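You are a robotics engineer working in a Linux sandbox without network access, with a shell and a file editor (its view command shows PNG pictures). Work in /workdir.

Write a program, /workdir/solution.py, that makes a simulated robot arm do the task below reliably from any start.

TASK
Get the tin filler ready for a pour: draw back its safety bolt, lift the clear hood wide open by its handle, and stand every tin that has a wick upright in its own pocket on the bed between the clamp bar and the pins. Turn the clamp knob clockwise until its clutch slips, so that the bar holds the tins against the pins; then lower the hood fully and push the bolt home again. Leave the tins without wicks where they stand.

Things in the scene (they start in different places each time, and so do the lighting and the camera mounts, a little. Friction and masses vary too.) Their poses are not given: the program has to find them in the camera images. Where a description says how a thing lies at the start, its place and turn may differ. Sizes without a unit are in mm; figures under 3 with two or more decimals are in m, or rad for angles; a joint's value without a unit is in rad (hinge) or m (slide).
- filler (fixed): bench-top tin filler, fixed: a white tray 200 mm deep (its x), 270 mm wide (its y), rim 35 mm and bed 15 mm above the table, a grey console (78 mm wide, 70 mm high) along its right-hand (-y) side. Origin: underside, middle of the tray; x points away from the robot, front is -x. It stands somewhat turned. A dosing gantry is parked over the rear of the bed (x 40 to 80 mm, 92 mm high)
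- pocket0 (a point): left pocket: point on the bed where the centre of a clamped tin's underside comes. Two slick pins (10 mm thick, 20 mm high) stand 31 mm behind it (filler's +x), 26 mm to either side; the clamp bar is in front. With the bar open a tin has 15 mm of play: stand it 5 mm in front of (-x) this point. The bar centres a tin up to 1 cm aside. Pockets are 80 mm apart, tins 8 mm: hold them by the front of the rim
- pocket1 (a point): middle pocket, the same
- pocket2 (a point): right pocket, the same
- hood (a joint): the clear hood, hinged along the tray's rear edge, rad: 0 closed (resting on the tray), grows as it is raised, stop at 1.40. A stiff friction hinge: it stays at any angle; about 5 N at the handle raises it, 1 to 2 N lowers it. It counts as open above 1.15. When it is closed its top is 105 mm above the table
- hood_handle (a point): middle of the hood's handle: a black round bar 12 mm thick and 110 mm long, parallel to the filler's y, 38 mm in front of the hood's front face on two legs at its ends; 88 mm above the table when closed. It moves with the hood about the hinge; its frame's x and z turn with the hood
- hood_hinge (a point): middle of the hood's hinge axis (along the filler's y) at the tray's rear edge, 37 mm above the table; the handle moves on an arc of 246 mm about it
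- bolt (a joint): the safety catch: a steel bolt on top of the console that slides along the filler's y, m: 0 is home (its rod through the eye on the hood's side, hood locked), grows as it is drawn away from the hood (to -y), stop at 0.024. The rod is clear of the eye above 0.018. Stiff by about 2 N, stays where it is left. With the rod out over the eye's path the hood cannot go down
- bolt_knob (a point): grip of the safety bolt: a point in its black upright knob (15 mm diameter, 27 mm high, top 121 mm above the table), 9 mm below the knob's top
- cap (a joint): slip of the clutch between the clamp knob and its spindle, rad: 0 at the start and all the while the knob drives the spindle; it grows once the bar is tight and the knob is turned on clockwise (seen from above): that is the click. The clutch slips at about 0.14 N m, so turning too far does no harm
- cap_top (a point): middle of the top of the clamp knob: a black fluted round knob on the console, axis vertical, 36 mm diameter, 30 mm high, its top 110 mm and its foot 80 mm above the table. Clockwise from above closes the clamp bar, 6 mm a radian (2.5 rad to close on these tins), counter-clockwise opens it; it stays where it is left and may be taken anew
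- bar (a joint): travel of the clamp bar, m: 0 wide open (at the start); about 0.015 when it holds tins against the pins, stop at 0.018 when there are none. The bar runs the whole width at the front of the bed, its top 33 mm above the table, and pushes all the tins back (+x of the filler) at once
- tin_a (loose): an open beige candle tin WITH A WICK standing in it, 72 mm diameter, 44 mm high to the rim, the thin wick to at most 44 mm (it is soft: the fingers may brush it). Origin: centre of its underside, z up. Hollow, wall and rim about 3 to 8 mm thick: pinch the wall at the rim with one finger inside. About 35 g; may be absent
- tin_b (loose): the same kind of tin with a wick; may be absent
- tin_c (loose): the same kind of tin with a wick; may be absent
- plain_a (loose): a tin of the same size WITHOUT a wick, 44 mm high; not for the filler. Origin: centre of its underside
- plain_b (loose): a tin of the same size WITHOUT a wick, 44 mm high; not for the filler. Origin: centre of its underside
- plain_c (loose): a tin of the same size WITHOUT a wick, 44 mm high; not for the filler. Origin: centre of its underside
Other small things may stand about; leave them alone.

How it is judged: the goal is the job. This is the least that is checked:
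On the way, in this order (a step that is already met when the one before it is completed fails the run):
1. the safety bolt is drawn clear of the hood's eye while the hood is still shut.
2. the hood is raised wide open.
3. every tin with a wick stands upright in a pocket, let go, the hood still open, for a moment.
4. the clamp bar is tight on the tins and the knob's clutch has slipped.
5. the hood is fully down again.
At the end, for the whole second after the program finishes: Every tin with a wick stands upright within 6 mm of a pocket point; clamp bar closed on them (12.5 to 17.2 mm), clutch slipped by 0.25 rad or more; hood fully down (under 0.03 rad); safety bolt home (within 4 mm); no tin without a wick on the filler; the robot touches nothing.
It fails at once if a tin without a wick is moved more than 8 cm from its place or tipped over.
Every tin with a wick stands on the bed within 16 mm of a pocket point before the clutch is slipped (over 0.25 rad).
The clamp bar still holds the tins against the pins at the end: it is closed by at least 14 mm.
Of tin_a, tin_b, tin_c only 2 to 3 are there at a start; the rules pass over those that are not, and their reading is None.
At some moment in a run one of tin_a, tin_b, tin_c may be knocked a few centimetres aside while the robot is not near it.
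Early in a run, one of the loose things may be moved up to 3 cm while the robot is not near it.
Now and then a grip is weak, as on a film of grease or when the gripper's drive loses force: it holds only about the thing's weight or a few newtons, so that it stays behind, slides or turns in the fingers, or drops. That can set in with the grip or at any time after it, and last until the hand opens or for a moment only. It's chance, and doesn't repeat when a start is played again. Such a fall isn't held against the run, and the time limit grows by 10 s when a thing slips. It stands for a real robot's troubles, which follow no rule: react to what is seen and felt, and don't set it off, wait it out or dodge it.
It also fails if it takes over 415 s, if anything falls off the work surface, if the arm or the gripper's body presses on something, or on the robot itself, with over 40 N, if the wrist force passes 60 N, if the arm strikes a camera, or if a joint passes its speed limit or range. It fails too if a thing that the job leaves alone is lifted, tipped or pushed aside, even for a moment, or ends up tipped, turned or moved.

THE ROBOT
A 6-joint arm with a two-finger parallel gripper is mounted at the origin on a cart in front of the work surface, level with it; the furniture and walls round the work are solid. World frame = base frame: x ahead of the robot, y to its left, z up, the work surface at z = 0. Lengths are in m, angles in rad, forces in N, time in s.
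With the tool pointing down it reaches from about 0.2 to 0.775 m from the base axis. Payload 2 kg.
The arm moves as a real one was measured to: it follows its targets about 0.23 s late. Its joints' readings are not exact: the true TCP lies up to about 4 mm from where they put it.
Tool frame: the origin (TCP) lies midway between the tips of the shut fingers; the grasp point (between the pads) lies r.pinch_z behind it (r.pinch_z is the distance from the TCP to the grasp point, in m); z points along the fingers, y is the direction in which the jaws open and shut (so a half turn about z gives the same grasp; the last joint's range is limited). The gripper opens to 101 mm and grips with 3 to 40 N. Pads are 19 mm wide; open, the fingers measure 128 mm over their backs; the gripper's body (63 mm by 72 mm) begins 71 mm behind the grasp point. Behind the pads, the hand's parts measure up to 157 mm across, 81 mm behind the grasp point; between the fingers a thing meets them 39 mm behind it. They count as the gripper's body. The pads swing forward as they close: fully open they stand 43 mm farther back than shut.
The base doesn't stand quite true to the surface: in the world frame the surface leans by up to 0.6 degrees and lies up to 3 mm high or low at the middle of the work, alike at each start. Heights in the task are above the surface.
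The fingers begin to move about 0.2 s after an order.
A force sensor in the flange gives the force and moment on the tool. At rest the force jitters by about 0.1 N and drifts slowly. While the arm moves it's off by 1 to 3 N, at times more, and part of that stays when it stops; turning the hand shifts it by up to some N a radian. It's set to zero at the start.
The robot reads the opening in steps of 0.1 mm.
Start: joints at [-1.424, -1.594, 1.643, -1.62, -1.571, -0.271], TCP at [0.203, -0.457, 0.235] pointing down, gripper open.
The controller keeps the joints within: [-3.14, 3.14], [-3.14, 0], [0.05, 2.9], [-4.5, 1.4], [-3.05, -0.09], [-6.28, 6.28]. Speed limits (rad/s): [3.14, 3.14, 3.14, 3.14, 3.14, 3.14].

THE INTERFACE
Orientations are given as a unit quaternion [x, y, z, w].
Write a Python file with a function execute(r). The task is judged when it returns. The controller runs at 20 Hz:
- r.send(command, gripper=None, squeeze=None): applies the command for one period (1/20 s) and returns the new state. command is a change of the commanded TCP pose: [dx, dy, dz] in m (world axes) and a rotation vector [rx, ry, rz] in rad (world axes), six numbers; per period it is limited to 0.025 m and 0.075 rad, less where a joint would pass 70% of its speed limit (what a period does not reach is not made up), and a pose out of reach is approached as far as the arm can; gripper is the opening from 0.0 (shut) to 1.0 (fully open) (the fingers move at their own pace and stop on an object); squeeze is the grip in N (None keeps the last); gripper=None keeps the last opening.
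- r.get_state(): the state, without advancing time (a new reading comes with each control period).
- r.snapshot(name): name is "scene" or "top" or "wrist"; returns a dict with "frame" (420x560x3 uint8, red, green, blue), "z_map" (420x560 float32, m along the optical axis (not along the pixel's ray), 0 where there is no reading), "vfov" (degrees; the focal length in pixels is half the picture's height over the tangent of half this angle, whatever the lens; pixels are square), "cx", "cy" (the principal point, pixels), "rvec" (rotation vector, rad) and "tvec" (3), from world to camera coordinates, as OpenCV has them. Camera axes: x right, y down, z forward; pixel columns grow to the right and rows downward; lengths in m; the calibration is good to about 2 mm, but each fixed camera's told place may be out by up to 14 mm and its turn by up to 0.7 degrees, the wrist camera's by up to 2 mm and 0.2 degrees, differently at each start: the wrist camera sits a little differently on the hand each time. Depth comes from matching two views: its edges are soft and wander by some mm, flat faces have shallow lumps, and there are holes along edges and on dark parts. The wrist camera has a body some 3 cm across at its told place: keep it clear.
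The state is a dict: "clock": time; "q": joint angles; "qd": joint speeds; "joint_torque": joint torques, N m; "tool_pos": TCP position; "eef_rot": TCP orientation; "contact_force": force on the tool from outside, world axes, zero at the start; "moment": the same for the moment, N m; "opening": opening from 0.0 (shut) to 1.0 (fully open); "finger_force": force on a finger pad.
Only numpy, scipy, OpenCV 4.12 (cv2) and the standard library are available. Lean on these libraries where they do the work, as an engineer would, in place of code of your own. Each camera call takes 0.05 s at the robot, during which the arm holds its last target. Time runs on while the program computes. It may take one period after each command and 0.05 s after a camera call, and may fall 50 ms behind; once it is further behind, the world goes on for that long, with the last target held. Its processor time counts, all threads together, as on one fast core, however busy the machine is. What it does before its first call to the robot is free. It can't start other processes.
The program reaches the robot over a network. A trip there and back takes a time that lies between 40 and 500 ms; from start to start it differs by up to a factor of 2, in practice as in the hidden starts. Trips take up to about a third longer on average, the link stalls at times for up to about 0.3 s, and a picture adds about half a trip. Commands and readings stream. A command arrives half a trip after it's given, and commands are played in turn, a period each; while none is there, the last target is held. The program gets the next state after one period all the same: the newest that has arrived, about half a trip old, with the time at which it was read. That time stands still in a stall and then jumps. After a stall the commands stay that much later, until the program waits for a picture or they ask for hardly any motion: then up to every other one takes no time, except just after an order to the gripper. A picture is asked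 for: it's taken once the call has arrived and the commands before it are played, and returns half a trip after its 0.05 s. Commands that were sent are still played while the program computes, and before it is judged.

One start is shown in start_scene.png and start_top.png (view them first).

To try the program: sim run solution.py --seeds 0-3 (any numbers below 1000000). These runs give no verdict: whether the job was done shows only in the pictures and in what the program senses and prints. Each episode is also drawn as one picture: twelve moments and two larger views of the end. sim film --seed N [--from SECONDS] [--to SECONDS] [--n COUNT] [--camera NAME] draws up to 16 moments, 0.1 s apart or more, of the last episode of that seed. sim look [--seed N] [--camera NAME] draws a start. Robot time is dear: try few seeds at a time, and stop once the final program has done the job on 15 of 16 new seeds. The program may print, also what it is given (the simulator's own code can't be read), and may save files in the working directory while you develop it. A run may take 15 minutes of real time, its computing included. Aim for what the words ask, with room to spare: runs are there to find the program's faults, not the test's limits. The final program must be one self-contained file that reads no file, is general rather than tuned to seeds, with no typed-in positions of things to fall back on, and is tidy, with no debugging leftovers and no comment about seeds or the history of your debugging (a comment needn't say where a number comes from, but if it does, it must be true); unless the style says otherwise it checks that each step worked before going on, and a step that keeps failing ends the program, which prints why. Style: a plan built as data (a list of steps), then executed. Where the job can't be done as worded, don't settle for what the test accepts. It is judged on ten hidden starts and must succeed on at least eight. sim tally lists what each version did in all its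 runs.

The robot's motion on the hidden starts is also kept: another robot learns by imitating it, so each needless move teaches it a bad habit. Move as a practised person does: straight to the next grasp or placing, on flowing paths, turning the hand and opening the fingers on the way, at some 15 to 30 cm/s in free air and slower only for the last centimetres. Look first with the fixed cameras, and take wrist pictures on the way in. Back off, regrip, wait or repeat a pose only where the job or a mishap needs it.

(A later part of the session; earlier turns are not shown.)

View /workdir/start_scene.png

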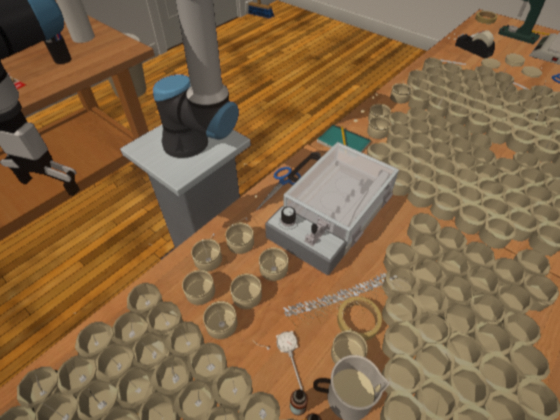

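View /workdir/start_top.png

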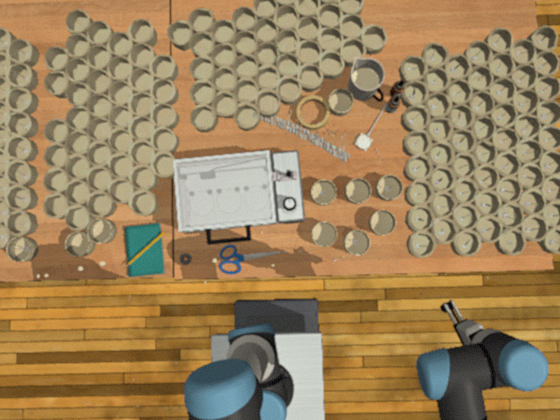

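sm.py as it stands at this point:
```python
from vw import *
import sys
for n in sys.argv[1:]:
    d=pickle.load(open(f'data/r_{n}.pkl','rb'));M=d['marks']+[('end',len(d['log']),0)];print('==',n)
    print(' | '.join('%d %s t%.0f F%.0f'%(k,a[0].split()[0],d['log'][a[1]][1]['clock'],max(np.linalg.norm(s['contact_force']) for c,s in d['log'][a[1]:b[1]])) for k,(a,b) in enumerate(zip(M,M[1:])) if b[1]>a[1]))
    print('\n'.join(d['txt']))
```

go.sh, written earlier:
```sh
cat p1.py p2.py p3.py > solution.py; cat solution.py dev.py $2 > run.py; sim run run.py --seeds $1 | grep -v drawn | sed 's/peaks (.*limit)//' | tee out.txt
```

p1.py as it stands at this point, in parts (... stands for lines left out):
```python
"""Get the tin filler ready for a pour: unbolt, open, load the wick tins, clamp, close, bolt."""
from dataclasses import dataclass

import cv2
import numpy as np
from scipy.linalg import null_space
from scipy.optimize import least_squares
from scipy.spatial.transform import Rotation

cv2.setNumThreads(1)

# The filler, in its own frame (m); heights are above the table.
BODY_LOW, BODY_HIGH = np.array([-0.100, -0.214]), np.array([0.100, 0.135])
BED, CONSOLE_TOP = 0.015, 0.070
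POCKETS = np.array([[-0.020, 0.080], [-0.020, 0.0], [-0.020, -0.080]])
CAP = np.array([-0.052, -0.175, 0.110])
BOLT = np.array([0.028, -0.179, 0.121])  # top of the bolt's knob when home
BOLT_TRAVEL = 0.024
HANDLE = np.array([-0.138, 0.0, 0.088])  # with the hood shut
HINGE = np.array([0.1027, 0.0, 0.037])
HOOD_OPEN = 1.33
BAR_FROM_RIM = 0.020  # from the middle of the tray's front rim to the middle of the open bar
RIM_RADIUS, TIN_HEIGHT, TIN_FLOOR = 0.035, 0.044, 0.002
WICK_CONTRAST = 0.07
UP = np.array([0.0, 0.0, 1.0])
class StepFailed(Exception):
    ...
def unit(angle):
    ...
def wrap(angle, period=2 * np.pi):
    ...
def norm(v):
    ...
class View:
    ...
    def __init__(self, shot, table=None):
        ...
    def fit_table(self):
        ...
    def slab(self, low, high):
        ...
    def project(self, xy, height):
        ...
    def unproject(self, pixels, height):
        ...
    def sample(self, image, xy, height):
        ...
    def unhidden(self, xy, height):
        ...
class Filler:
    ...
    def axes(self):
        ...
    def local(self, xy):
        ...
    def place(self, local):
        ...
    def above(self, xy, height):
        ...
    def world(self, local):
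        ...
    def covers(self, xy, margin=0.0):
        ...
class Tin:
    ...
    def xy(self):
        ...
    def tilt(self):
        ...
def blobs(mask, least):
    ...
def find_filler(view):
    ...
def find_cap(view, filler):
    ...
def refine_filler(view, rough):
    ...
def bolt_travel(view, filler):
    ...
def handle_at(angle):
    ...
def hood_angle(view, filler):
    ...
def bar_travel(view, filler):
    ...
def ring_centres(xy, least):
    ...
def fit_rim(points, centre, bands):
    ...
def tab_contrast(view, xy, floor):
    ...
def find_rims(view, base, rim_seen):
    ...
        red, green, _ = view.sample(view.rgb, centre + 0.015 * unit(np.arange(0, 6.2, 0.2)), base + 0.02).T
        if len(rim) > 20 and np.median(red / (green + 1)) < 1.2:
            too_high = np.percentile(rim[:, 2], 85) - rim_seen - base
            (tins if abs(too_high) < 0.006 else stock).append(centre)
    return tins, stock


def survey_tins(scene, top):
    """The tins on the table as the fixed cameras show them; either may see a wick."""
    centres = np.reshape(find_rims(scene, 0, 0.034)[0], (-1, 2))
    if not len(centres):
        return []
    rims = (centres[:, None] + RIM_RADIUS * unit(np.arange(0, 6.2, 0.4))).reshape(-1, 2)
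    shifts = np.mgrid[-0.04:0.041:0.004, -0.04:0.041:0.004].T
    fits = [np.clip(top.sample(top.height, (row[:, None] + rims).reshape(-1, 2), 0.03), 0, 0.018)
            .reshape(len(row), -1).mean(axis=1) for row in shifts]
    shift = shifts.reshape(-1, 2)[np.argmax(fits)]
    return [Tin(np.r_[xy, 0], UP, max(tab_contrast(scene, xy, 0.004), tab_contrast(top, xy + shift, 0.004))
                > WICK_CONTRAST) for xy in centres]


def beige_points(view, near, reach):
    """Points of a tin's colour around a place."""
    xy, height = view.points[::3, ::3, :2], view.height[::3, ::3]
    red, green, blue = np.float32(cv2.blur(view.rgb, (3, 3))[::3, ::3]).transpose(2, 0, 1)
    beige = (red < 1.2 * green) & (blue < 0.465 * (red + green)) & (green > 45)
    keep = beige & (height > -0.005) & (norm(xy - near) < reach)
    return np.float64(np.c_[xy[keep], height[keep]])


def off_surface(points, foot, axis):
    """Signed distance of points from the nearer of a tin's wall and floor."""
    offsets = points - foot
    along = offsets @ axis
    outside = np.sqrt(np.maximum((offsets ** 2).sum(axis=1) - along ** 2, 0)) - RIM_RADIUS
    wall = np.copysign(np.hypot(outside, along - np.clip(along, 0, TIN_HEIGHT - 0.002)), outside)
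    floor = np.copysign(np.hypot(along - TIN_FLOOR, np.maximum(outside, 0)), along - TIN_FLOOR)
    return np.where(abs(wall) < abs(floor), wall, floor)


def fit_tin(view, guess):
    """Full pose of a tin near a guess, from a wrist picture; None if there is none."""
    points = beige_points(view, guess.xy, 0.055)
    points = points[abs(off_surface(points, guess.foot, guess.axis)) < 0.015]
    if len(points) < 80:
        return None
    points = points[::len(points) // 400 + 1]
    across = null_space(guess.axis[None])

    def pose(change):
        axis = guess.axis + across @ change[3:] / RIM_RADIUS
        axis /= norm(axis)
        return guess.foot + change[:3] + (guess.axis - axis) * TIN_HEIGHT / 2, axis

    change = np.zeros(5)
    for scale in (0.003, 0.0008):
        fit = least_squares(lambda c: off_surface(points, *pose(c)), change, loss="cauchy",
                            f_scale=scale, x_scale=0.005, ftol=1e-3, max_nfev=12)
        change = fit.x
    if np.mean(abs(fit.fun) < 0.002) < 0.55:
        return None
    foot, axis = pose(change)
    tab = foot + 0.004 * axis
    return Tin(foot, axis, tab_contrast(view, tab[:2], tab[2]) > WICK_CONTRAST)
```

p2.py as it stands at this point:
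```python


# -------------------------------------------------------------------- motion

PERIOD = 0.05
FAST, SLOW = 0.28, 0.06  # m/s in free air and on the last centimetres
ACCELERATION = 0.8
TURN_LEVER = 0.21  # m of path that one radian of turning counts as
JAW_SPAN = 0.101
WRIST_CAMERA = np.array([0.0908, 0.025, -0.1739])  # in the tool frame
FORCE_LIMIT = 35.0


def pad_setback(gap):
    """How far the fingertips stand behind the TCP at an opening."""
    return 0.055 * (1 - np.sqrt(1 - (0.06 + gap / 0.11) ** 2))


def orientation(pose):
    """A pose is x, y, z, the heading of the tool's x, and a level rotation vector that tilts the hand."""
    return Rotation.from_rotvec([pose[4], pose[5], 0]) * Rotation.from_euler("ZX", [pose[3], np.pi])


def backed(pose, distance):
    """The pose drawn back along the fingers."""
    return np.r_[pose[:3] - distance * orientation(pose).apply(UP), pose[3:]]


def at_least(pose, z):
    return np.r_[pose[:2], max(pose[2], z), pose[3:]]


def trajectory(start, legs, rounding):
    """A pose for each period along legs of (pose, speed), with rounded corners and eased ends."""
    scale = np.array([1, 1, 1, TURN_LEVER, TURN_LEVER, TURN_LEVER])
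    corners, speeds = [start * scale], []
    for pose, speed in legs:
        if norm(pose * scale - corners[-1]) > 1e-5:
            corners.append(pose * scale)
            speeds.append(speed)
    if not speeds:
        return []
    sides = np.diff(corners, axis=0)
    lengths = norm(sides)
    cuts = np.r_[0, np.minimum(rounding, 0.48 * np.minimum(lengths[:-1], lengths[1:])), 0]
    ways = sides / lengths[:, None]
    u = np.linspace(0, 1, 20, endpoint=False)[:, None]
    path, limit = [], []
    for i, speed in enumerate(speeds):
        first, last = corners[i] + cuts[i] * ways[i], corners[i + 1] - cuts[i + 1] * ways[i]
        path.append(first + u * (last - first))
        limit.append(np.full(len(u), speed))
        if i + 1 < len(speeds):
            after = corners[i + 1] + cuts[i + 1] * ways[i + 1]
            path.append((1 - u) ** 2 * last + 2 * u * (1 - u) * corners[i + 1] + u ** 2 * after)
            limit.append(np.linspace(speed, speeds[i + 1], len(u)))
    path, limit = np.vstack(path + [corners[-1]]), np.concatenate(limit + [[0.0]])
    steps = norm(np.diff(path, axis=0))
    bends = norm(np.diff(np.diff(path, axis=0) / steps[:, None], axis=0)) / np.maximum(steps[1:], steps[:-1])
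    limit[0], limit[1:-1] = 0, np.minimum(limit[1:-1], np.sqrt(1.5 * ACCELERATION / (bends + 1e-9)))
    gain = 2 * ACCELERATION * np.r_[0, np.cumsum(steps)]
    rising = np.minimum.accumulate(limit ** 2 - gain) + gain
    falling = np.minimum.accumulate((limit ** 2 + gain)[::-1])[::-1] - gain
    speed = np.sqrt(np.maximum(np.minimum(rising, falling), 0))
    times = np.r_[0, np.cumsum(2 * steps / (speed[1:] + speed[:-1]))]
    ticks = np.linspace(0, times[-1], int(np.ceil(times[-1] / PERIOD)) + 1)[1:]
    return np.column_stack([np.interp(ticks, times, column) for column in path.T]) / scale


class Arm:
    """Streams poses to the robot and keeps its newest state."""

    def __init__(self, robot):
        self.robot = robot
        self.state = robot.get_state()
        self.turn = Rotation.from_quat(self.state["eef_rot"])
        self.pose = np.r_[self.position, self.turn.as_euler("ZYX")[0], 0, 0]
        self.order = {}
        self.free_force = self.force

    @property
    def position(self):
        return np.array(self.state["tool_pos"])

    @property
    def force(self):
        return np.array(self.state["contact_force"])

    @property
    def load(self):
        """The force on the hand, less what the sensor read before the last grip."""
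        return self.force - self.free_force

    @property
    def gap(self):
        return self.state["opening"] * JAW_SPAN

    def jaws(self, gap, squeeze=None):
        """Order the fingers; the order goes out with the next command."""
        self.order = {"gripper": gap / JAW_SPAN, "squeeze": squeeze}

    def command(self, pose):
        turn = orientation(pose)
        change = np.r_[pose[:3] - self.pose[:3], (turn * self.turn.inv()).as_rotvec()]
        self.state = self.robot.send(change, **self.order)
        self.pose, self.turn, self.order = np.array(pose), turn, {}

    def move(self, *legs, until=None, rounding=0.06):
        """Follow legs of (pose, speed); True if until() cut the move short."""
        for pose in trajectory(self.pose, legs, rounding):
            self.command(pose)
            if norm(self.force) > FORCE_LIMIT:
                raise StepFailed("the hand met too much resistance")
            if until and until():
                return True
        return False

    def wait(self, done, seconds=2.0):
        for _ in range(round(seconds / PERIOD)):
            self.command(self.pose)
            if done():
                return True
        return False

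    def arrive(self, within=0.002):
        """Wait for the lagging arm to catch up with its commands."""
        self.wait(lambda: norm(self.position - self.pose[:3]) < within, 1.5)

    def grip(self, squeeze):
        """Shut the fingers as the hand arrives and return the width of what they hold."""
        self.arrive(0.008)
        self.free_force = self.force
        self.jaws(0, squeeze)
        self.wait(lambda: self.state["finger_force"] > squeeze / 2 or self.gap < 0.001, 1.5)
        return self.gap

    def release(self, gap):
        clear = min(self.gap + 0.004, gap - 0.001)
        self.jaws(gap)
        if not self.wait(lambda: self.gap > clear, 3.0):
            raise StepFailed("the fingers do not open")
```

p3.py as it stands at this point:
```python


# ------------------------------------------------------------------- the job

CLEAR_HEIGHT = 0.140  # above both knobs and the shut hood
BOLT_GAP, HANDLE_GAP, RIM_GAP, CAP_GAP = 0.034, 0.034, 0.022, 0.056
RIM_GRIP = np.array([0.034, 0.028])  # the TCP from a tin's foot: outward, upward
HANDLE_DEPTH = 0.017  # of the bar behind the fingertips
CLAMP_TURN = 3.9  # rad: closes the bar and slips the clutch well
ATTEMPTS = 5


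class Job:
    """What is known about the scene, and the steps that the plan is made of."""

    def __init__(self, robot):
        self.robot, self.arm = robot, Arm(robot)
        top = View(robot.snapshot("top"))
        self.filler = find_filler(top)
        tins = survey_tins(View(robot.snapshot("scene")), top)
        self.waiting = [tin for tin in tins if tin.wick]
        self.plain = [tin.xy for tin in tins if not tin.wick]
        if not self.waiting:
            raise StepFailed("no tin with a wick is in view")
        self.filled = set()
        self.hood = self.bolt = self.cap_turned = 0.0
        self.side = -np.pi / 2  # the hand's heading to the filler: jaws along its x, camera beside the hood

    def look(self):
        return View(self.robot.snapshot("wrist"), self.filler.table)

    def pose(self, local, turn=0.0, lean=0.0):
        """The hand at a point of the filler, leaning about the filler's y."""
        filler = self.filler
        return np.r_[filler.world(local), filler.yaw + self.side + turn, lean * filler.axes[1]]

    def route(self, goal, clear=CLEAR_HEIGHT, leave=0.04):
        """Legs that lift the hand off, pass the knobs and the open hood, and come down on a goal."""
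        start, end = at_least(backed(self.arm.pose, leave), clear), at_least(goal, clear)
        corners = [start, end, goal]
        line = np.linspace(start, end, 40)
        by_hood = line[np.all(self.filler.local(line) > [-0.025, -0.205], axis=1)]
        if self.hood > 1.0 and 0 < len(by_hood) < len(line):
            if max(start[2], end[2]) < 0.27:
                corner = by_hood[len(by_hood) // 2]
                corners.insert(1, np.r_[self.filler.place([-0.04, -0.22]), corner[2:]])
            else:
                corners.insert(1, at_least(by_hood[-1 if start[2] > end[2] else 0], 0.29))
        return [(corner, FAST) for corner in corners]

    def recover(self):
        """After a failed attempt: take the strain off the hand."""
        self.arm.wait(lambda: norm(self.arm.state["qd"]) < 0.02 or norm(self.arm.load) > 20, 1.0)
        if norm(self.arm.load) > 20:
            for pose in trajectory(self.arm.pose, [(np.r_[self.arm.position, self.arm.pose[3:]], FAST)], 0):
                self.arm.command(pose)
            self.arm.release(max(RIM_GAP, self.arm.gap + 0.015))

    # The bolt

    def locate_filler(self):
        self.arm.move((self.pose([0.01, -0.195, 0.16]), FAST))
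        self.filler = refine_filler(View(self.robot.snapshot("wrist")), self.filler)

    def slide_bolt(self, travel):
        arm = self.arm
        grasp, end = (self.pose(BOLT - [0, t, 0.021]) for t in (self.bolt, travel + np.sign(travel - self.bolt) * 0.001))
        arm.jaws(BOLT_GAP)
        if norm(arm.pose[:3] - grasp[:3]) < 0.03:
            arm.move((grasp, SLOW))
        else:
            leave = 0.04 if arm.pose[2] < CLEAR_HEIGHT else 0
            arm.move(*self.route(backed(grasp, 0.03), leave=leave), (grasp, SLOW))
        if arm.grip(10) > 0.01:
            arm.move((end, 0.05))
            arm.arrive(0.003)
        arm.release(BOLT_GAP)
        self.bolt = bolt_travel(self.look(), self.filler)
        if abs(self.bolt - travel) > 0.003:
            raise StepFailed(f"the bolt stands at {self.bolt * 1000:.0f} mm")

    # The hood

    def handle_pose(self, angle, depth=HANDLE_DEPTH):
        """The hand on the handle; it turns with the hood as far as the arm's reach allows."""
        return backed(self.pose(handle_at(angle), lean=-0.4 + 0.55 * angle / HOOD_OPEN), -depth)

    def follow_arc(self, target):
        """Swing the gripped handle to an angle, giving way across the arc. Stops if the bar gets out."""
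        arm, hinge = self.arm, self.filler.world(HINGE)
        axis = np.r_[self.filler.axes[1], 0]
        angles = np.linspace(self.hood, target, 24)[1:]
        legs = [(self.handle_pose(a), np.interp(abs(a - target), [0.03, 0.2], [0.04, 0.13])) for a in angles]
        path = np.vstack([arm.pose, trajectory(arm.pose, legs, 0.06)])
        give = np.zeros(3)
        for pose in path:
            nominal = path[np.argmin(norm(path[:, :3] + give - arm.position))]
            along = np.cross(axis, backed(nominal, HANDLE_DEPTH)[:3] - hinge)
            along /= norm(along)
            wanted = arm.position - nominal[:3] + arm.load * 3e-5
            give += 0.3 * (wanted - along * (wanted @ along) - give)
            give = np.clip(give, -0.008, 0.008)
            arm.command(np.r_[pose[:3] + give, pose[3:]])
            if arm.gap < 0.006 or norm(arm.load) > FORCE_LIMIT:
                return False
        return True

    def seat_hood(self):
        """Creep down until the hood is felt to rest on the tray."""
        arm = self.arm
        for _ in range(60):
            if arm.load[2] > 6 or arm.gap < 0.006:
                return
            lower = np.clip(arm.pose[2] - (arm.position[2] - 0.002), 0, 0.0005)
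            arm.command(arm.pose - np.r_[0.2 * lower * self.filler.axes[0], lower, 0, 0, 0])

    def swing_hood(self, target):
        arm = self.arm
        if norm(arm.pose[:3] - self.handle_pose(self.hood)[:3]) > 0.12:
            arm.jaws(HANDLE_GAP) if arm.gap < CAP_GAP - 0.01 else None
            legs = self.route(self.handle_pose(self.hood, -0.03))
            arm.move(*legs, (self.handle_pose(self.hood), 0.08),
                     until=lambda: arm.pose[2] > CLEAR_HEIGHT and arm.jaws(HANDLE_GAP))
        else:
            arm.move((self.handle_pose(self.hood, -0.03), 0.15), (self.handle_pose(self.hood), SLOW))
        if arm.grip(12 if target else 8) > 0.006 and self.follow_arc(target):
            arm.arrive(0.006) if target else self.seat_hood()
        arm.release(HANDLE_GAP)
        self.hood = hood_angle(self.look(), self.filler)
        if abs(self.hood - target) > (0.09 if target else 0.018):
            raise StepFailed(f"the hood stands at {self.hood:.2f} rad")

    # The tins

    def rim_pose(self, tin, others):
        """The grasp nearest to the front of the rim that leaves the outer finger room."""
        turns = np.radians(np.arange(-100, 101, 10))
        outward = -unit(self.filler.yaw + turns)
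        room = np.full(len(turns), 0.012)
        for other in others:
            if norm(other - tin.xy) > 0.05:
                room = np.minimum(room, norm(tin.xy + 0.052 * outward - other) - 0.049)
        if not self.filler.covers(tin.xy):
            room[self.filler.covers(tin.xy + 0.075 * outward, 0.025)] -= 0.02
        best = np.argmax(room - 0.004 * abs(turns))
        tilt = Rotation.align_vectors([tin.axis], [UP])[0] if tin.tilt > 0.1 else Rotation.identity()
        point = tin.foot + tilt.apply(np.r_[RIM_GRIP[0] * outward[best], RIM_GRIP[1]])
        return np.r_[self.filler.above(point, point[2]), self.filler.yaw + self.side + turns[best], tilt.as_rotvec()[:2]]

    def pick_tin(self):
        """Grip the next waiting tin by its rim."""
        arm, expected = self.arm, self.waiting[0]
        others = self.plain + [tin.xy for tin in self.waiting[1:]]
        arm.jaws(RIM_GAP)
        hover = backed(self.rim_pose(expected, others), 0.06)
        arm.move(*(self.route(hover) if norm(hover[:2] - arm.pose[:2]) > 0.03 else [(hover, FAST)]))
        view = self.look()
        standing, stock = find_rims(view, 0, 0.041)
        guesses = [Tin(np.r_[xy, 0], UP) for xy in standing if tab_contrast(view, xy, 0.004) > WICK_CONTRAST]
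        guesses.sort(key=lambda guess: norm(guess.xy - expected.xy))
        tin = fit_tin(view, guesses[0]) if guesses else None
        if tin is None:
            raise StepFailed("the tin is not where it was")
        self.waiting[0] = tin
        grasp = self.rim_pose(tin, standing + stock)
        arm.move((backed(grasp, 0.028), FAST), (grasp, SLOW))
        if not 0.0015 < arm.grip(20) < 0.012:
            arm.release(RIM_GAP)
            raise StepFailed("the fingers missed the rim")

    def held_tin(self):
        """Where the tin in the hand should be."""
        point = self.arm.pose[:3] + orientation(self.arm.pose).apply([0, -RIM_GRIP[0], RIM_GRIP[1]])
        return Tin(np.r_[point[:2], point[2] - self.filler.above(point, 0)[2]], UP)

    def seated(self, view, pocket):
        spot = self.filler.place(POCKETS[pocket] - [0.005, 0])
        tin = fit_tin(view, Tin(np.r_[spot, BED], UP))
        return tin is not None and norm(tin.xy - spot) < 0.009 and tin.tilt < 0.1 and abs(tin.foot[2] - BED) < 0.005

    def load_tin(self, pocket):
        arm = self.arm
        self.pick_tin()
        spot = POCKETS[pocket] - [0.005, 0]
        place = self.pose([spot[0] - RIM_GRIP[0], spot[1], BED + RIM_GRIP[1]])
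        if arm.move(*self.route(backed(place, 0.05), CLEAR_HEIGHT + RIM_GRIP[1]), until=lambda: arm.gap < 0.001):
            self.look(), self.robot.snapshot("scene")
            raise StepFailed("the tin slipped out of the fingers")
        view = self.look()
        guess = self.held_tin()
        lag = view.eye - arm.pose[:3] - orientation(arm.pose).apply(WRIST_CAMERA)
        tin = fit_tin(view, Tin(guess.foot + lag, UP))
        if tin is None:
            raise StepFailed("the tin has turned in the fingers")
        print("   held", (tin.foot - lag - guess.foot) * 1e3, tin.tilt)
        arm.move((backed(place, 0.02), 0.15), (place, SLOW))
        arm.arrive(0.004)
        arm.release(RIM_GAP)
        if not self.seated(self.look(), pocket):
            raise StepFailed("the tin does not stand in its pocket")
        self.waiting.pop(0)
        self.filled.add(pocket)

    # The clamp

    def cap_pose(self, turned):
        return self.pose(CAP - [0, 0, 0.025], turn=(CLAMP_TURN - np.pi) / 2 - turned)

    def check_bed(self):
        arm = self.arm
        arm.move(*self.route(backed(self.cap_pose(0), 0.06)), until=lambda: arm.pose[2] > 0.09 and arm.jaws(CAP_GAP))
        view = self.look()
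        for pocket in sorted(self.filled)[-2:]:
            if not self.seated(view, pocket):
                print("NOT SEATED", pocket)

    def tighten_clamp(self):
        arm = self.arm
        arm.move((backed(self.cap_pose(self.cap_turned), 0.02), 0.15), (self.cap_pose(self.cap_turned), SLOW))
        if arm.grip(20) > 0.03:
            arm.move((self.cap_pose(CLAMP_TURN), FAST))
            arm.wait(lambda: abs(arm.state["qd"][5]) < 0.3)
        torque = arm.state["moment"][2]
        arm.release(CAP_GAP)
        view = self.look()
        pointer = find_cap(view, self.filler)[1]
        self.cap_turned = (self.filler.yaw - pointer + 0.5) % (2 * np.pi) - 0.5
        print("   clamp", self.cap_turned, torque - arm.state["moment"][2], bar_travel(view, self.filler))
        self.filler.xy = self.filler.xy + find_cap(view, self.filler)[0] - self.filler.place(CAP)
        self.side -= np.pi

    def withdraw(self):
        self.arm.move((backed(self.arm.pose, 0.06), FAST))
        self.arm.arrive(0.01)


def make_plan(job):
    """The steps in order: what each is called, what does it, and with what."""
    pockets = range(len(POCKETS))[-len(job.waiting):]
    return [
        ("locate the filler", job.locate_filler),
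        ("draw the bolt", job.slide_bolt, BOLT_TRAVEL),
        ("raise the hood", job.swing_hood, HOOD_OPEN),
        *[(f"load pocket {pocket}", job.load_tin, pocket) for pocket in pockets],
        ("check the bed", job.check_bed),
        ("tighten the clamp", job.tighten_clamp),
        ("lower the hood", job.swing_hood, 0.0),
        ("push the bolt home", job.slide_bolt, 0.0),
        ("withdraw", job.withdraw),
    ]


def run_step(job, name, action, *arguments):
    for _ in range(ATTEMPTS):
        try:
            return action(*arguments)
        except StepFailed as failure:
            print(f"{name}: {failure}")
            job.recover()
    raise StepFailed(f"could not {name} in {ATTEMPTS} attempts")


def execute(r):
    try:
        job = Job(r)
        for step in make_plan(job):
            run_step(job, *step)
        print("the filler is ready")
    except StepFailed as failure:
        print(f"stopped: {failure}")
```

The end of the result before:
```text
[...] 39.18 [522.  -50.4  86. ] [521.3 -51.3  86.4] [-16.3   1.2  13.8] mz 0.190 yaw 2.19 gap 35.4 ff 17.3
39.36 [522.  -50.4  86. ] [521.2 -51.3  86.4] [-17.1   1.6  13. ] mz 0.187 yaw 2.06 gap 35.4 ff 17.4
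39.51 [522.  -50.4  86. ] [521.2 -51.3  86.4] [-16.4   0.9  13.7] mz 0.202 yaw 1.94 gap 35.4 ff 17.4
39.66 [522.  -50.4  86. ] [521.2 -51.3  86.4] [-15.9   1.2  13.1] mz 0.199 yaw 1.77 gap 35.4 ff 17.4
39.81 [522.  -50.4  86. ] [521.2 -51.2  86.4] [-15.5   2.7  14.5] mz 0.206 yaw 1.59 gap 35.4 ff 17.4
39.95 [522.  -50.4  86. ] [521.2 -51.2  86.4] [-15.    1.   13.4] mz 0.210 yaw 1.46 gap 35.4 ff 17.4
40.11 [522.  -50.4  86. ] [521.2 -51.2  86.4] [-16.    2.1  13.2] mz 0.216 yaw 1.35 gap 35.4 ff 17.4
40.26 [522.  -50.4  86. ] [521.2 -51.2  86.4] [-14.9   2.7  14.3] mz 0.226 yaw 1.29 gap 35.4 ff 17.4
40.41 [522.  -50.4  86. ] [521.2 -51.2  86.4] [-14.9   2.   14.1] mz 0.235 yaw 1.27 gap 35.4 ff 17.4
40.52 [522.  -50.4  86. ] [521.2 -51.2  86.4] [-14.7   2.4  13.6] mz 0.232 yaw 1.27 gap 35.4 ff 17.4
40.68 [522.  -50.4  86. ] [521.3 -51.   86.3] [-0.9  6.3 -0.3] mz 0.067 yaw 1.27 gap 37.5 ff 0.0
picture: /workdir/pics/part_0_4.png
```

```bash
cd /workdir; python3 - <<'E'
def cut(s,a,b,new): 
    i=s.index(a);j=s.index(b,i) if b else len(s);return s[:i]+new+s[j:]
s=open('p1.py').read()
s=cut(s,'def beige_points','def off_surface','''def beige_points(view, near, reach):
    """Points of a tin's colour around a place, and their normals."""
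    grid = np.dstack([view.points[::3, ::3, :2], view.height[::3, ::3]])
    red, green, blue = np.float32(cv2.blur(view.rgb, (3, 3))[::3, ::3]).transpose(2, 0, 1)
    beige = (red < 1.2 * green) & (blue < 0.465 * (red + green)) & (green > 45)
    v, u = np.nonzero((beige & (grid[..., 2] > -0.005) & (norm(grid[..., :2] - near) < reach))[1:-1, 1:-1])
    normals = np.cross(grid[v + 2, u + 1] - grid[v, u + 1], grid[v + 1, u + 2] - grid[v + 1, u])
    return np.float64(grid[v + 1, u + 1]), normals / (norm(normals)[:, None] + 1e-12)


''')
s=s.replace("points = beige_points(view, guess.xy, 0.055)","points, _ = beige_points(view, guess.xy, 0.055)")
s=s.replace('''    centres = np.reshape(find_rims(scene, 0, 0.034)[0], (-1, 2))
    if not len(centres):
        return []
    rims = (centres[:, None]''','''    rims = (np.array(centres)[:, None]''').replace('def survey_tins(scene, top):\n    """The tins on the table as the fixed cameras show them; either may see a wick."""','def survey_tins(scene, top, centres):\n    """The tins at centres found in the scene picture; either fixed camera may see a wick."""')
s+='''

def find_stray_tin(view, near, known):
    """A tin in any attitude near a place, other than the known ones; None if there is none.

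    Two points of a wall and their normals give a candidate for the axis.
    """
    points, normals = beige_points(view, near, 0.2)
    free = np.ones(len(points), bool)
    for tin in known:
        free &= (norm(points[:, :2] - tin.xy) > 0.042) | (points[:, 2] > tin.foot[2] + 0.056)
    points, normals = points[free], normals[free]
    if len(points) < 100:
        return None
    random = np.random.default_rng(0)
    pairs = random.integers(len(points), size=(2, 20000))
    axes = np.cross(*normals[pairs])
    centres = points[pairs] + RIM_RADIUS * normals[pairs] * random.choice([-1, 1], (*pairs.shape, 1))
    agree = (norm(axes) > 0.5) & (norm(np.cross(centres[0] - centres[1], axes)) < 0.005)
    agree &= norm(centres[0] - centres[1]) < TIN_HEIGHT
    few, candidates = points[::len(points) // 800 + 1], []
    for centre, axis in list(zip(centres.mean(axis=0)[agree], axes[agree]))[:150]:
        axis = axis / norm(axis)
        along = (few - centre) @ axis
        on_wall = (abs(norm(np.cross(few - centre, axis)) - RIM_RADIUS) < 0.003) & (abs(along) < TIN_HEIGHT)
        if on_wall.sum() > 15:
            middle = centre + axis * (along[on_wall].min() + along[on_wall].max()) / 2
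            candidates += [Tin(middle - way * TIN_HEIGHT / 2, way) for way in (axis, -axis)]

    def support(tin):
        return np.sum(abs(off_surface(few, tin.foot, tin.axis)) < 0.002)

    fits = [fit_tin(view, tin) for tin in sorted(candidates, key=support)[-4:]]
    fits = [tin for tin in fits if tin and support(tin) * len(points) / len(few) > 120]
    return max(fits, key=support, default=None)
'''
open('p1.py','w').write(s)

s=open('p2.py').read()
s=s.replace("WRIST_CAMERA = np.array([0.0908, 0.025, -0.1739])  # in the tool frame","CAMERA_PLACE = np.array([0.0908, 0.025, -0.1739])  # the wrist camera in the tool frame\nCAMERA_TURN = Rotation.from_euler(\"ZX\", [90, -23.5], degrees=True)")
s=s.replace("def trajectory",'''def upright_to(axis):
    """The least rotation from the vertical to an axis; none for a tilt within the measuring error."""
    return Rotation.align_vectors([axis], [UP])[0] if axis[2] < np.cos(0.08) else Rotation.identity()


def trajectory''')
s=cut(s,'    def jaws(','    def command','''    def jaws(self, gap, squeeze=None, above=-np.inf):
        """Order the fingers; the order goes out with the next command once the hand is above a height."""
        self.order, self.order_above = {"gripper": gap / JAW_SPAN, "squeeze": squeeze}, above

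''')
s=s.replace("        self.order = {}\n        self.free","        self.order, self.order_above = {}, -np.inf\n        self.free")
s=s.replace('''        self.state = self.robot.send(change, **self.order)
        self.pose, self.turn, self.order = np.array(pose), turn, {}
''','''        order = {}
        if self.position[2] > self.order_above:
            order, self.order = self.order, {}
        self.state = self.robot.send(change, **order)
        self.pose, self.turn = np.array(pose), turn
''')
s=cut(s,'    def wait(',None,'''    def wait(self, seconds, until=None):
        for _ in range(round(seconds / PERIOD)):
            self.command(self.pose)
            if until and until():
                return True
        return False

    def relax(self):
        """Command the place where the hand is held, which takes the strain off it."""
        self.command(np.r_[self.pose[:3] + np.clip(self.position - self.pose[:3], -0.004, 0.004), self.pose[3:]])

    def grip(self, squeeze):
        """Shut the fingers as the lagging hand arrives and return the width of what they hold."""
        self.wait(0.15)
        self.jaws(0, squeeze)
        self.wait(0.2)
        self.free_force = self.force
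        self.wait(1.5, lambda: self.state["finger_force"] > squeeze / 2 or self.gap < 0.001)
        self.wait(PERIOD)
        self.relax()
        return self.gap

    def release(self, gap):
        """Open the fingers as the lagging hand arrives."""
        clear = min(self.gap + 0.004, gap - 0.001)
        self.wait(0.25)
        self.jaws(gap)
        if not self.wait(3.0, lambda: self.gap > clear):
            raise StepFailed("the fingers do not open")
''')
open('p2.py','w').write(s)

s=open('p3.py').read()
s=cut(s,'        top = View(robot','        self.filled','''        self.first_top, scene = View(robot.snapshot("top")), View(robot.snapshot("scene"))
        self.filler = find_filler(self.first_top)
        standing, stock = find_rims(scene, 0, 0.034)
        tins = survey_tins(scene, self.first_top, standing) if standing else []
        self.waiting = sorted((tin for tin in tins if tin.wick), key=lambda tin: norm(tin.xy - self.filler.xy))
        self.others = [tin for tin in tins if not tin.wick] + [Tin(np.r_[xy, 0], UP) for xy in stock]
        if not 0 < len(self.waiting) <= len(POCKETS):
            raise StepFailed(f"{len(self.waiting)} tins with a wick are in view")
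        self.astray = False  # whether the first waiting tin has got away and must be searched for
''')
s=s.replace("lambda: norm(self.arm.state[\"qd\"]) < 0.02 or norm(self.arm.load) > 20, 1.0","1.0, lambda: norm(self.arm.state[\"qd\"]) < 0.05 or norm(self.arm.load) > 20")
s=cut(s,'    def slide_bolt','    # The hood','''    def slide_bolt(self, travel):
        arm = self.arm
        grasp = self.pose(BOLT - [0, self.bolt, 0.021])
        stroke = travel - self.bolt + np.sign(travel - self.bolt) * 0.001
        arm.jaws(BOLT_GAP)
        way_in = [] if norm(arm.pose[:3] - grasp[:3]) < 0.03 else self.route(backed(grasp, 0.03))
        arm.move(*way_in, (grasp, SLOW))
        if arm.grip(8) > 0.01:
            arm.move((arm.pose - np.r_[stroke * self.filler.axes[1], 0, 0, 0, 0], 0.05))
        arm.release(BOLT_GAP)
        self.bolt = np.clip(bolt_travel(self.look(), self.filler), 0, BOLT_TRAVEL)
        if abs(self.bolt - travel) > 0.002:
            raise StepFailed(f"the bolt stands at {self.bolt * 1000:.0f} mm")

''')
s=s.replace("def route(self, goal, clear=CLEAR_HEIGHT, leave=0.04):","def route(self, goal, clear=CLEAR_HEIGHT):")
s=s.replace("        start, end = at_least(backed(self.arm.pose, leave), clear)","        on_handle = norm(self.arm.pose[:3] - self.handle_pose(self.hood)[:3]) < 0.04\n        start, end = at_least(backed(self.arm.pose, 0.045 * on_handle), clear)")
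s=s.replace("lean=-0.4 + 0.55 * angle","lean=-0.5 + 0.6 * angle")
s=cut(s,'    def follow_arc','    # The tins','''    def follow_arc(self, target):
        """Swing the gripped handle to an angle, giving way across the arc. False if it binds or gets out."""
        arm, hinge = self.arm, self.filler.world(HINGE)
        axis = np.r_[self.filler.axes[1], 0]
        start = self.handle_pose(self.hood)
        legs = [(self.handle_pose(angle), np.interp(angle, [0.03, 0.2], [0.05, 0.14]))
                for angle in np.linspace(self.hood, target, 24)[1:]]
        path = np.vstack([start, *trajectory(start, legs, 0.06)])
        give = arm.pose[:3] - start[:3]
        for before, pose in zip(path, path[1:]):
            reached = path[np.argmin(norm(path[:, :3] + give - arm.position))]
            along = np.cross(axis, backed(reached, HANDLE_DEPTH)[:3] - hinge) / norm(HANDLE - HINGE)
            error = arm.position + arm.load * 1.5e-5 - reached[:3] - give
            give = np.clip(give + 0.4 * (error - along * (error @ along)), -0.008, 0.008)
            # The lagging arm cuts inside the arc, by an amount that goes with the square of its speed.
            widening = (pose[:3] - hinge) * 0.18 * (norm(pose[:3] - before[:3]) / PERIOD) ** 2
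            arm.command(np.r_[pose[:3] + give + widening, pose[3:]])
            if arm.gap < 0.006 or norm(arm.load) > FORCE_LIMIT:
                return False
        return True

    def seat_hood(self):
        """Creep down until the hood is felt to rest on the tray."""
        arm = self.arm
        for _ in range(50):
            if arm.load[2] > 5 and arm.position[2] < arm.pose[2] + 0.003:
                break
            lower = np.clip(arm.pose[2] - (arm.position[2] - 0.002), 0, 0.0005)
            arm.command(arm.pose - np.r_[0.2 * lower * self.filler.axes[0], lower, 0, 0, 0])
        arm.relax()

    def swing_hood(self, target):
        arm, grasp = self.arm, self.handle_pose(self.hood)
        hover = backed(grasp, 0.045)
        arm.jaws(HANDLE_GAP, above=CAP[2] + 0.005)
        way_in = [(hover, FAST)] if abs(self.filler.local(arm.pose)[1]) < 0.02 else self.route(hover)
        arm.move(*way_in, (backed(grasp, 0.02), 0.15), (grasp, SLOW))
        if arm.grip(7) > 0.006 and self.follow_arc(target) and target == 0:
            self.seat_hood()
        arm.release(HANDLE_GAP)
        self.hood = hood_angle(self.look(), self.filler)
        if abs(self.hood - target) > (0.09 if target else 0.014):
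            raise StepFailed(f"the hood stands at {self.hood:.2f} rad")

''')
s=s.replace("def handle_pose(self, angle, depth=HANDLE_DEPTH):","def handle_pose(self, angle):").replace("HOOD_OPEN), -depth)","HOOD_OPEN), -HANDLE_DEPTH)")
s=s.replace("tilt = Rotation.align_vectors([tin.axis], [UP])[0] if tin.tilt > 0.1 else Rotation.identity()","tilt = upright_to(tin.axis)")
s=cut(s,'    def pick_tin','    # The clamp','''    def spot(self, pocket):
        """A tin as it should stand in a pocket before clamping."""
        return Tin(np.r_[self.filler.place(POCKETS[pocket] - [0.005, 0]), BED], UP)

    def is_seated(self, tin, pocket):
        offset = tin.foot - self.spot(pocket).foot
        return norm(offset[:2]) < 0.009 and abs(offset[2]) < 0.005 and tin.tilt < 0.13

    def note_tins(self, view):
        """Bring the places of the tins on the table up to date; True if the first waiting one is seen."""
        seen = [Tin(np.r_[xy, 0], UP, tab_contrast(view, xy, 0.004) > WICK_CONTRAST)
                for xy in find_rims(view, 0, 0.041)[0] if not self.filler.covers(xy, 0.02)]
        known = self.waiting + self.others
        cost = np.reshape([min(norm(new.xy - old.xy) + 0.04 * (new.wick != old.wick), 0.08)
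                           for new in seen for old in known], (len(seen), len(known)))
        found = False
        for i, j in zip(*linear_sum_assignment(cost)):
            if cost[i, j] < 0.08:
                known[j].foot, known[j].axis = seen[i].foot, UP
                found |= j == 0 and seen[i].wick
                if seen[i].wick and not known[j].wick and len(self.waiting) + len(self.filled) < len(POCKETS):
                    self.others.remove(known[j])
                    self.waiting.append(seen[i])
        return found

    def vantage(self, xy):
        """A pose from which the wrist camera overlooks a place."""
        x, y = self.filler.local(xy) + [-0.03, 0.03]
        return self.pose([min(x, -0.03) if y > -0.21 else x, y, 0.18])

    def search_places(self):
        """Where to look for a tin that has got away: where it was last, then where something new lies."""
        yield self.waiting[0].xy
        top = View(self.robot.snapshot("top"), self.first_top.table)
        new = (cv2.absdiff(top.rgb, self.first_top.rgb).max(axis=2) > 15) & (self.first_top.height > -0.02)
        new &= (top.height - self.first_top.height > 0.012) & (top.height < 0.1)
        new &= ~self.filler.covers(top.points, 0.03)
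        for blob in blobs(cv2.dilate(cv2.medianBlur(np.uint8(new), 3), np.ones((7, 7))), 250)[:2]:
            xy = top.unproject(blob.mean(axis=0), 0.03)[0]
            if norm(xy) < 0.75:
                yield xy
        yield self.filler.place(CAP)
        yield self.filler.place(POCKETS[1])

    def search_tin(self):
        """Find the first waiting tin again, however it lies."""
        for xy in self.search_places():
            self.arm.move(*self.route(self.vantage(xy)))
            view = self.look()
            tin = fit_tin(view, self.waiting[0]) if self.note_tins(view) else None
            known = self.others + self.waiting[1:] + [self.spot(pocket) for pocket in self.filled]
            tin = tin or find_stray_tin(view, xy, known)
            if tin and (tin.wick or tin.tilt > 0.15 or self.filler.covers(tin.xy)):
                return tin
        raise StepFailed("the tin is nowhere to be seen")

    def pick_tin(self):
        """Grip the first waiting tin by its rim."""
        arm = self.arm
        if self.waiting[0].tilt > 0.9:
            raise StepFailed("the tin has fallen over")
        hover = backed(self.rim_pose(self.waiting[0]), 0.06)
        arm.move(*(self.route(hover) if norm(hover[:2] - arm.pose[:2]) > 0.03 else [(hover, FAST)]))
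        view = self.look()
        self.note_tins(view)
        tin = fit_tin(view, self.waiting[0])
        if tin is None or not (tin.wick or tin.tilt > 0.15 or self.filler.covers(tin.xy)):
            self.astray = True
            raise StepFailed("the tin is not where it was")
        self.waiting[0] = Tin(tin.foot, tin.axis, True)
        grasp = self.rim_pose(tin)
        arm.move((backed(grasp, 0.028), FAST), (grasp, SLOW), rounding=0.008)
        if not 0.0015 < arm.grip(20) < 0.012:
            arm.release(RIM_GAP)
            raise StepFailed("the fingers missed the rim")

    def held_tin(self, position, turn):
        """Where a well held tin is for a place and turn of the hand."""
        foot = position + turn.apply([0, -RIM_GRIP[0], RIM_GRIP[1]])
        return Tin(foot - self.filler.above(foot, 0) * UP, turn.apply(-UP), True)

    def lose_tin(self, why):
        self.waiting[0], self.astray = self.held_tin(self.arm.position, self.arm.turn), True
        self.arm.jaws(RIM_GAP)
        raise StepFailed(why)

    def place_pose(self, view, nominal, pocket):
        """The pose that stands the tin in a pocket, given how the picture shows it in the fingers."""
        turn = Rotation.from_matrix(view.rot.T) * CAMERA_TURN.inv()
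        position = view.eye - turn.apply(CAMERA_PLACE)
        guess = self.held_tin(position, turn)
        tin = fit_tin(view, guess) or find_stray_tin(view, guess.xy, [self.spot(p) for p in self.filled])
        if tin is None or norm(tin.foot - guess.foot) > 0.04 or tin.tilt > 0.6:
            return nominal
        to_nominal = orientation(nominal) * turn.inv()
        level = upright_to(to_nominal.apply(tin.axis)).inv()
        reach = (level * to_nominal).apply(self.filler.above(tin.foot, tin.foot[2]) - position)
        return np.r_[self.filler.above(self.spot(pocket).xy, BED) - reach, nominal[3], level.as_rotvec()[:2]]

    def put_tin(self, pocket):
        """Carry the gripped tin to a pocket and let it go there."""
        arm = self.arm
        nominal = self.pose(np.r_[self.filler.local(self.spot(pocket).xy) - [RIM_GRIP[0], 0], BED + RIM_GRIP[1]])

        def slipped():
            return arm.gap < 0.001

        if arm.move(*self.route(backed(nominal, 0.06), CLEAR_HEIGHT + RIM_GRIP[1]), until=slipped):
            self.lose_tin("the tin slipped out of the fingers")
        place = self.place_pose(self.look(), nominal, pocket)
        if arm.move((at_least(place, place[2] + 0.025), 0.15), (place, SLOW), until=slipped):
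            self.lose_tin("the tin slipped out of the fingers")
        arm.release(RIM_GAP)
        tin = fit_tin(self.look(), self.spot(pocket))
        if tin is None or not self.is_seated(tin, pocket):
            self.lose_tin("the tin does not stand in its pocket")

    def load_tin(self, pocket):
        self.arm.jaws(RIM_GAP, above=self.arm.position[2] + 0.03 if self.arm.pose[2] > 0.25 else -np.inf)
        if self.astray:
            tin = self.search_tin()
            self.waiting[0], self.astray = Tin(tin.foot, tin.axis, True), False
        if not self.is_seated(self.waiting[0], pocket):
            self.pick_tin()
            self.put_tin(pocket)
        self.waiting.pop(0)
        self.filled.add(pocket)

''')
s=s.replace("def rim_pose(self, tin, others):","def rim_pose(self, tin):").replace('''        for other in others:
            if norm(other - tin.xy) > 0.05:
                room = np.minimum(room, norm(tin.xy + 0.052 * outward - other) - 0.049)''','''        for other in self.others + self.waiting[1:]:
            room = np.minimum(room, norm(tin.xy + 0.052 * outward - other.xy) - 0.049)''')
s=s.replace("self.arm.jaws(RIM_GAP, above=self.arm.position[2] + 0.03 if self.arm.pose[2] > 0.25 else -np.inf)","self.arm.jaws(RIM_GAP)")
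s=cut(s,'    def check_bed','    def withdraw','''    def check_bed(self):
        """On the way to the knob: load any tin noticed late, and see that the others are still in place."""
        while self.waiting:
            self.load_tin(max(set(range(len(POCKETS))) - self.filled))
        self.arm.jaws(CAP_GAP, above=BED + TIN_HEIGHT + 0.005)
        self.arm.move(*self.route(backed(self.cap_pose(0), 0.06)))
        view = self.look()
        # The hand hides the far pocket, whose tin is hemmed in by its neighbour and the tray.
        for pocket in sorted(self.filled - {0}):
            tin = fit_tin(view, self.spot(pocket))
            if tin is None or not self.is_seated(tin, pocket):
                self.filled.remove(pocket)
                self.waiting, self.astray = [Tin(self.spot(pocket).foot, UP, True)], True
                raise StepFailed(f"the tin in pocket {pocket} has moved")

    def tighten_clamp(self):
        arm = self.arm
        to_turn = max(CLAMP_TURN - self.cap_turned, 0.8)
        grasp = self.cap_pose(CLAMP_TURN - to_turn)
        way_in = [] if arm.pose[2] < grasp[2] + 0.02 else [(backed(grasp, 0.02), 0.15)]
        arm.move(*way_in, (grasp, SLOW if way_in else FAST))
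        if arm.grip(18) > 0.03:
            arm.move((arm.pose - [0, 0, 0, to_turn, 0, 0], FAST))
        torque = arm.state["moment"][2]
        arm.release(CAP_GAP)
        view = self.look()
        arm.wait(PERIOD)
        torque -= arm.state["moment"][2]
        centre, pointer = find_cap(view, self.filler)
        self.filler.xy += centre - self.filler.place(CAP)
        self.cap_turned += (self.filler.yaw - pointer - self.cap_turned + 0.5) % (2 * np.pi) - 0.5
        bar = bar_travel(view, self.filler)
        print("   clamp", self.cap_turned, torque, bar)
        if bar < 0.012 or self.cap_turned < CLAMP_TURN - 0.5:
            raise StepFailed(f"the knob has turned {self.cap_turned:.1f} rad and the bar {bar * 1000:.0f} mm")
        self.side -= np.pi

''')
open('p3.py','w').write(s)
E
sed -i 's/import least_squares/import least_squares, linear_sum_assignment/' p1.py
python3 -c "
from scipy.spatial.transform import Rotation as R;print(R.from_euler('ZX',[90,-23.5],degrees=True).as_matrix().round(3))"
sed -i "s/^    print('\\\\n'.join(d\['txt'\]))/    if len(sys.argv)==2: print('\\\\n'.join(d['txt']))/" sm.py
echo "python3 sm.py \$(grep -o 'r_[0-9]*\.pkl' out.txt | tr -dc '0-9\n')" >> go.sh
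sh go.sh 4-9
```

```text
[[ 0.    -0.917 -0.399]
 [ 1.     0.     0.   ]
 [ 0.    -0.399  0.917]]
seed 4: ran (67.26 s, 0.09 s of it while the program computed)
  : {'wrist_N': 25.58, 'joint_speed': 0.42}
  printed:
       clamp 3.727638043404821 0.1521319921718486 0.013869441562787663
    Traceback (most recent call last):
      File "/workdir/run.py", line 919, in execute
        try: _ex(_R(r))
             ~~~^^^^^^^
      File "/workdir/run.py", line 901, in execute
        run_step(job, *step)
        ~~~~~~~~^^^^^^^^^^^^
      File "/workdir/run.py", line 930, in run_step
        def run_step(job,name,*a): mark(name);return _rs(job,name,*a)
                                                     ~~~^^^^^^^^^^^^^
      File "/workdir/run.py", line 890, in run_step
        return action(*arguments)
      File "/workdir/run.py", line 868, in withdraw
        self.arm.arrive(0.01)
        ^^^^^^^^^^^^^^^
    AttributeError: 'Arm' object has no attribute 'arrive'
    
    data/r_96564.pkl
seed 5: ran (61.89 s, 0.08 s of it while the program computed)
  : {'wrist_N': 25.24, 'joint_speed': 0.43}
  printed:
    load pocket 1: the tin slipped out of the fingers
       clamp 3.7683822139513525 0.11721840071706113 0.014324943188658294
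    Traceback (most recent call last):
      File "/workdir/run.py", line 919, in execute
        try: _ex(_R(r))
             ~~~^^^^^^^
      File "/workdir/run.py", line 901, in execute
        run_step(job, *step)
        ~~~~~~~~^^^^^^^^^^^^
      File "/workdir/run.py", line 930, in run_step
        def run_step(job,name,*a): mark(name);return _rs(job,name,*a)
                                                     ~~~^^^^^^^^^^^^^
      File "/workdir/run.py", line 890, in run_step
        return action(*arguments)
      File "/workdir/run.py", line 868, in withdraw
        self.arm.arrive(0.01)
        ^^^^^^^^^^^^^^^
    AttributeError: 'Arm' object has no attribute 'arrive'
    
    data/r_34708.pkl
seed 6: ran (58.83 s, 0.09 s of it while the program computed)
  : {'wrist_N': 18.53, 'joint_speed': 0.42}
  printed:
       clamp 3.7417147955873746 0.10259093451505463 0.014065555826571294
    Traceback (most recent call last):
      File "/workdir/run.py", line 919, in execute
        try: _ex(_R(r))
             ~~~^^^^^^^
      File "/workdir/run.py", line 901, in execute
        run_step(job, *step)
        ~~~~~~~~^^^^^^^^^^^^
      File "/workdir/run.py", line 930, in run_step
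        def run_step(job,name,*a): mark(name);return _rs(job,name,*a)
                                                     ~~~^^^^^^^^^^^^^
      File "/workdir/run.py", line 890, in run_step
        return action(*arguments)
      File "/workdir/run.py", line 868, in withdraw
        self.arm.arrive(0.01)
        ^^^^^^^^^^^^^^^
    AttributeError: 'Arm' object has no attribute 'arrive'
    
    data/r_1414.pkl
seed 7: ran (82.57 s, 0.16 s of it while the program computed)
  : {'wrist_N': 18.17, 'joint_speed': 0.42}
  printed:
    load pocket 2: the tin slipped out of the fingers
    check the bed: the tin in pocket 1 has moved
       clamp 3.776067966672082 0.13469399954653502 0.013540819573952149
    Traceback (most recent call last):
      File "/workdir/run.py", line 919, in execute
        try: _ex(_R(r))
             ~~~^^^^^^^
      File "/workdir/run.py", line 901, in execute
        run_step(job, *step)
        ~~~~~~~~^^^^^^^^^^^^
      File "/workdir/run.py", line 930, in run_step
        def run_step(job,name,*a): mark(name);return _rs(job,name,*a)
                                                     ~~~^^^^^^^^^^^^^
      File "/workdir/run.py", line 890, in run_step
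        return action(*arguments)
      File "/workdir/run.py", line 868, in withdraw
        self.arm.arrive(0.01)
        ^^^^^^^^^^^^^^^
    AttributeError: 'Arm' object has no attribute 'arrive'
    
    data/r_33055.pkl
seed 8: ran (36.28 s, 0.06 s of it while the program computed)
  : {'wrist_N': 19.93, 'joint_speed': 0.29}
  printed:
    load pocket 2: the tin is not where it was
    load pocket 2: the tin is not where it was
    load pocket 2: the tin has fallen over
    load pocket 2: the tin has fallen over
    load pocket 2: the tin has fallen over
    stopped: could not load pocket 2 in 5 attempts
    data/r_33323.pkl
seed 9: ran (59.76 s)
  : {'wrist_N': 19.54, 'joint_speed': 0.42}
  printed:
    load pocket 1: the tin slipped out of the fingers
       clamp 3.7719095601386083 0.13017735969273495 0.014763300477928957
    Traceback (most recent call last):
      File "/workdir/run.py", line 919, in execute
        try: _ex(_R(r))
             ~~~^^^^^^^
      File "/workdir/run.py", line 901, in execute
        run_step(job, *step)
        ~~~~~~~~^^^^^^^^^^^^
      File "/workdir/run.py", line 930, in run_step
        def run_step(job,name,*a): mark(name);return _rs(job,name,*a)
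                                                     ~~~^^^^^^^^^^^^^
      File "/workdir/run.py", line 890, in run_step
        return action(*arguments)
      File "/workdir/run.py", line 868, in withdraw
        self.arm.arrive(0.01)
        ^^^^^^^^^^^^^^^
    AttributeError: 'Arm' object has no attribute 'arrive'
    
    data/r_68290.pkl
6 run
== 96564
0 locate t1 F5 | 1 draw t4 F7 | 2 raise t8 F27 | 3 load t15 F8 | 4 load t24 F6 | 5 load t34 F11 | 6 check t44 F3 | 7 tighten t46 F11 | 8 lower t52 F19 | 9 push t60 F7 | 10 withdraw t65 F6
== 34708
0 locate t1 F4 | 1 draw t4 F6 | 2 raise t7 F27 | 3 load t14 F7 | 4 load t31 F11 | 5 check t39 F3 | 6 tighten t40 F10 | 7 lower t46 F21 | 8 push t55 F15 | 9 withdraw t60 F5
== 1414
0 locate t1 F3 | 1 draw t4 F5 | 2 raise t8 F15 | 3 load t15 F6 | 4 load t25 F8 | 5 check t34 F3 | 6 tighten t36 F10 | 7 lower t42 F22 | 8 push t52 F21 | 9 withdraw t57 F6
== 33055
0 locate t1 F4 | 1 draw t4 F10 | 2 raise t7 F18 | 3 load t14 F8 | 4 load t23 F9 | 5 load t34 F9 | 6 check t49 F5 | 7 tighten t61 F15 | 8 lower t67 F20 | 9 push t76 F11 | 10 withdraw t80 F4
== 33323
0 locate t1 F4 | 1 draw t4 F12 | 2 raise t7 F21 | 3 load t14 F9 | 4 load t24 F4
== 68290
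0 locate t1 F4 | 1 draw t3 F3 | 2 raise t7 F20 | 3 load t14 F6 | 4 load t27 F11 | 5 check t36 F2 | 6 tighten t38 F5 | 7 lower t44 F20 | 8 push t53 F18 | 9 withdraw t58 F4
```

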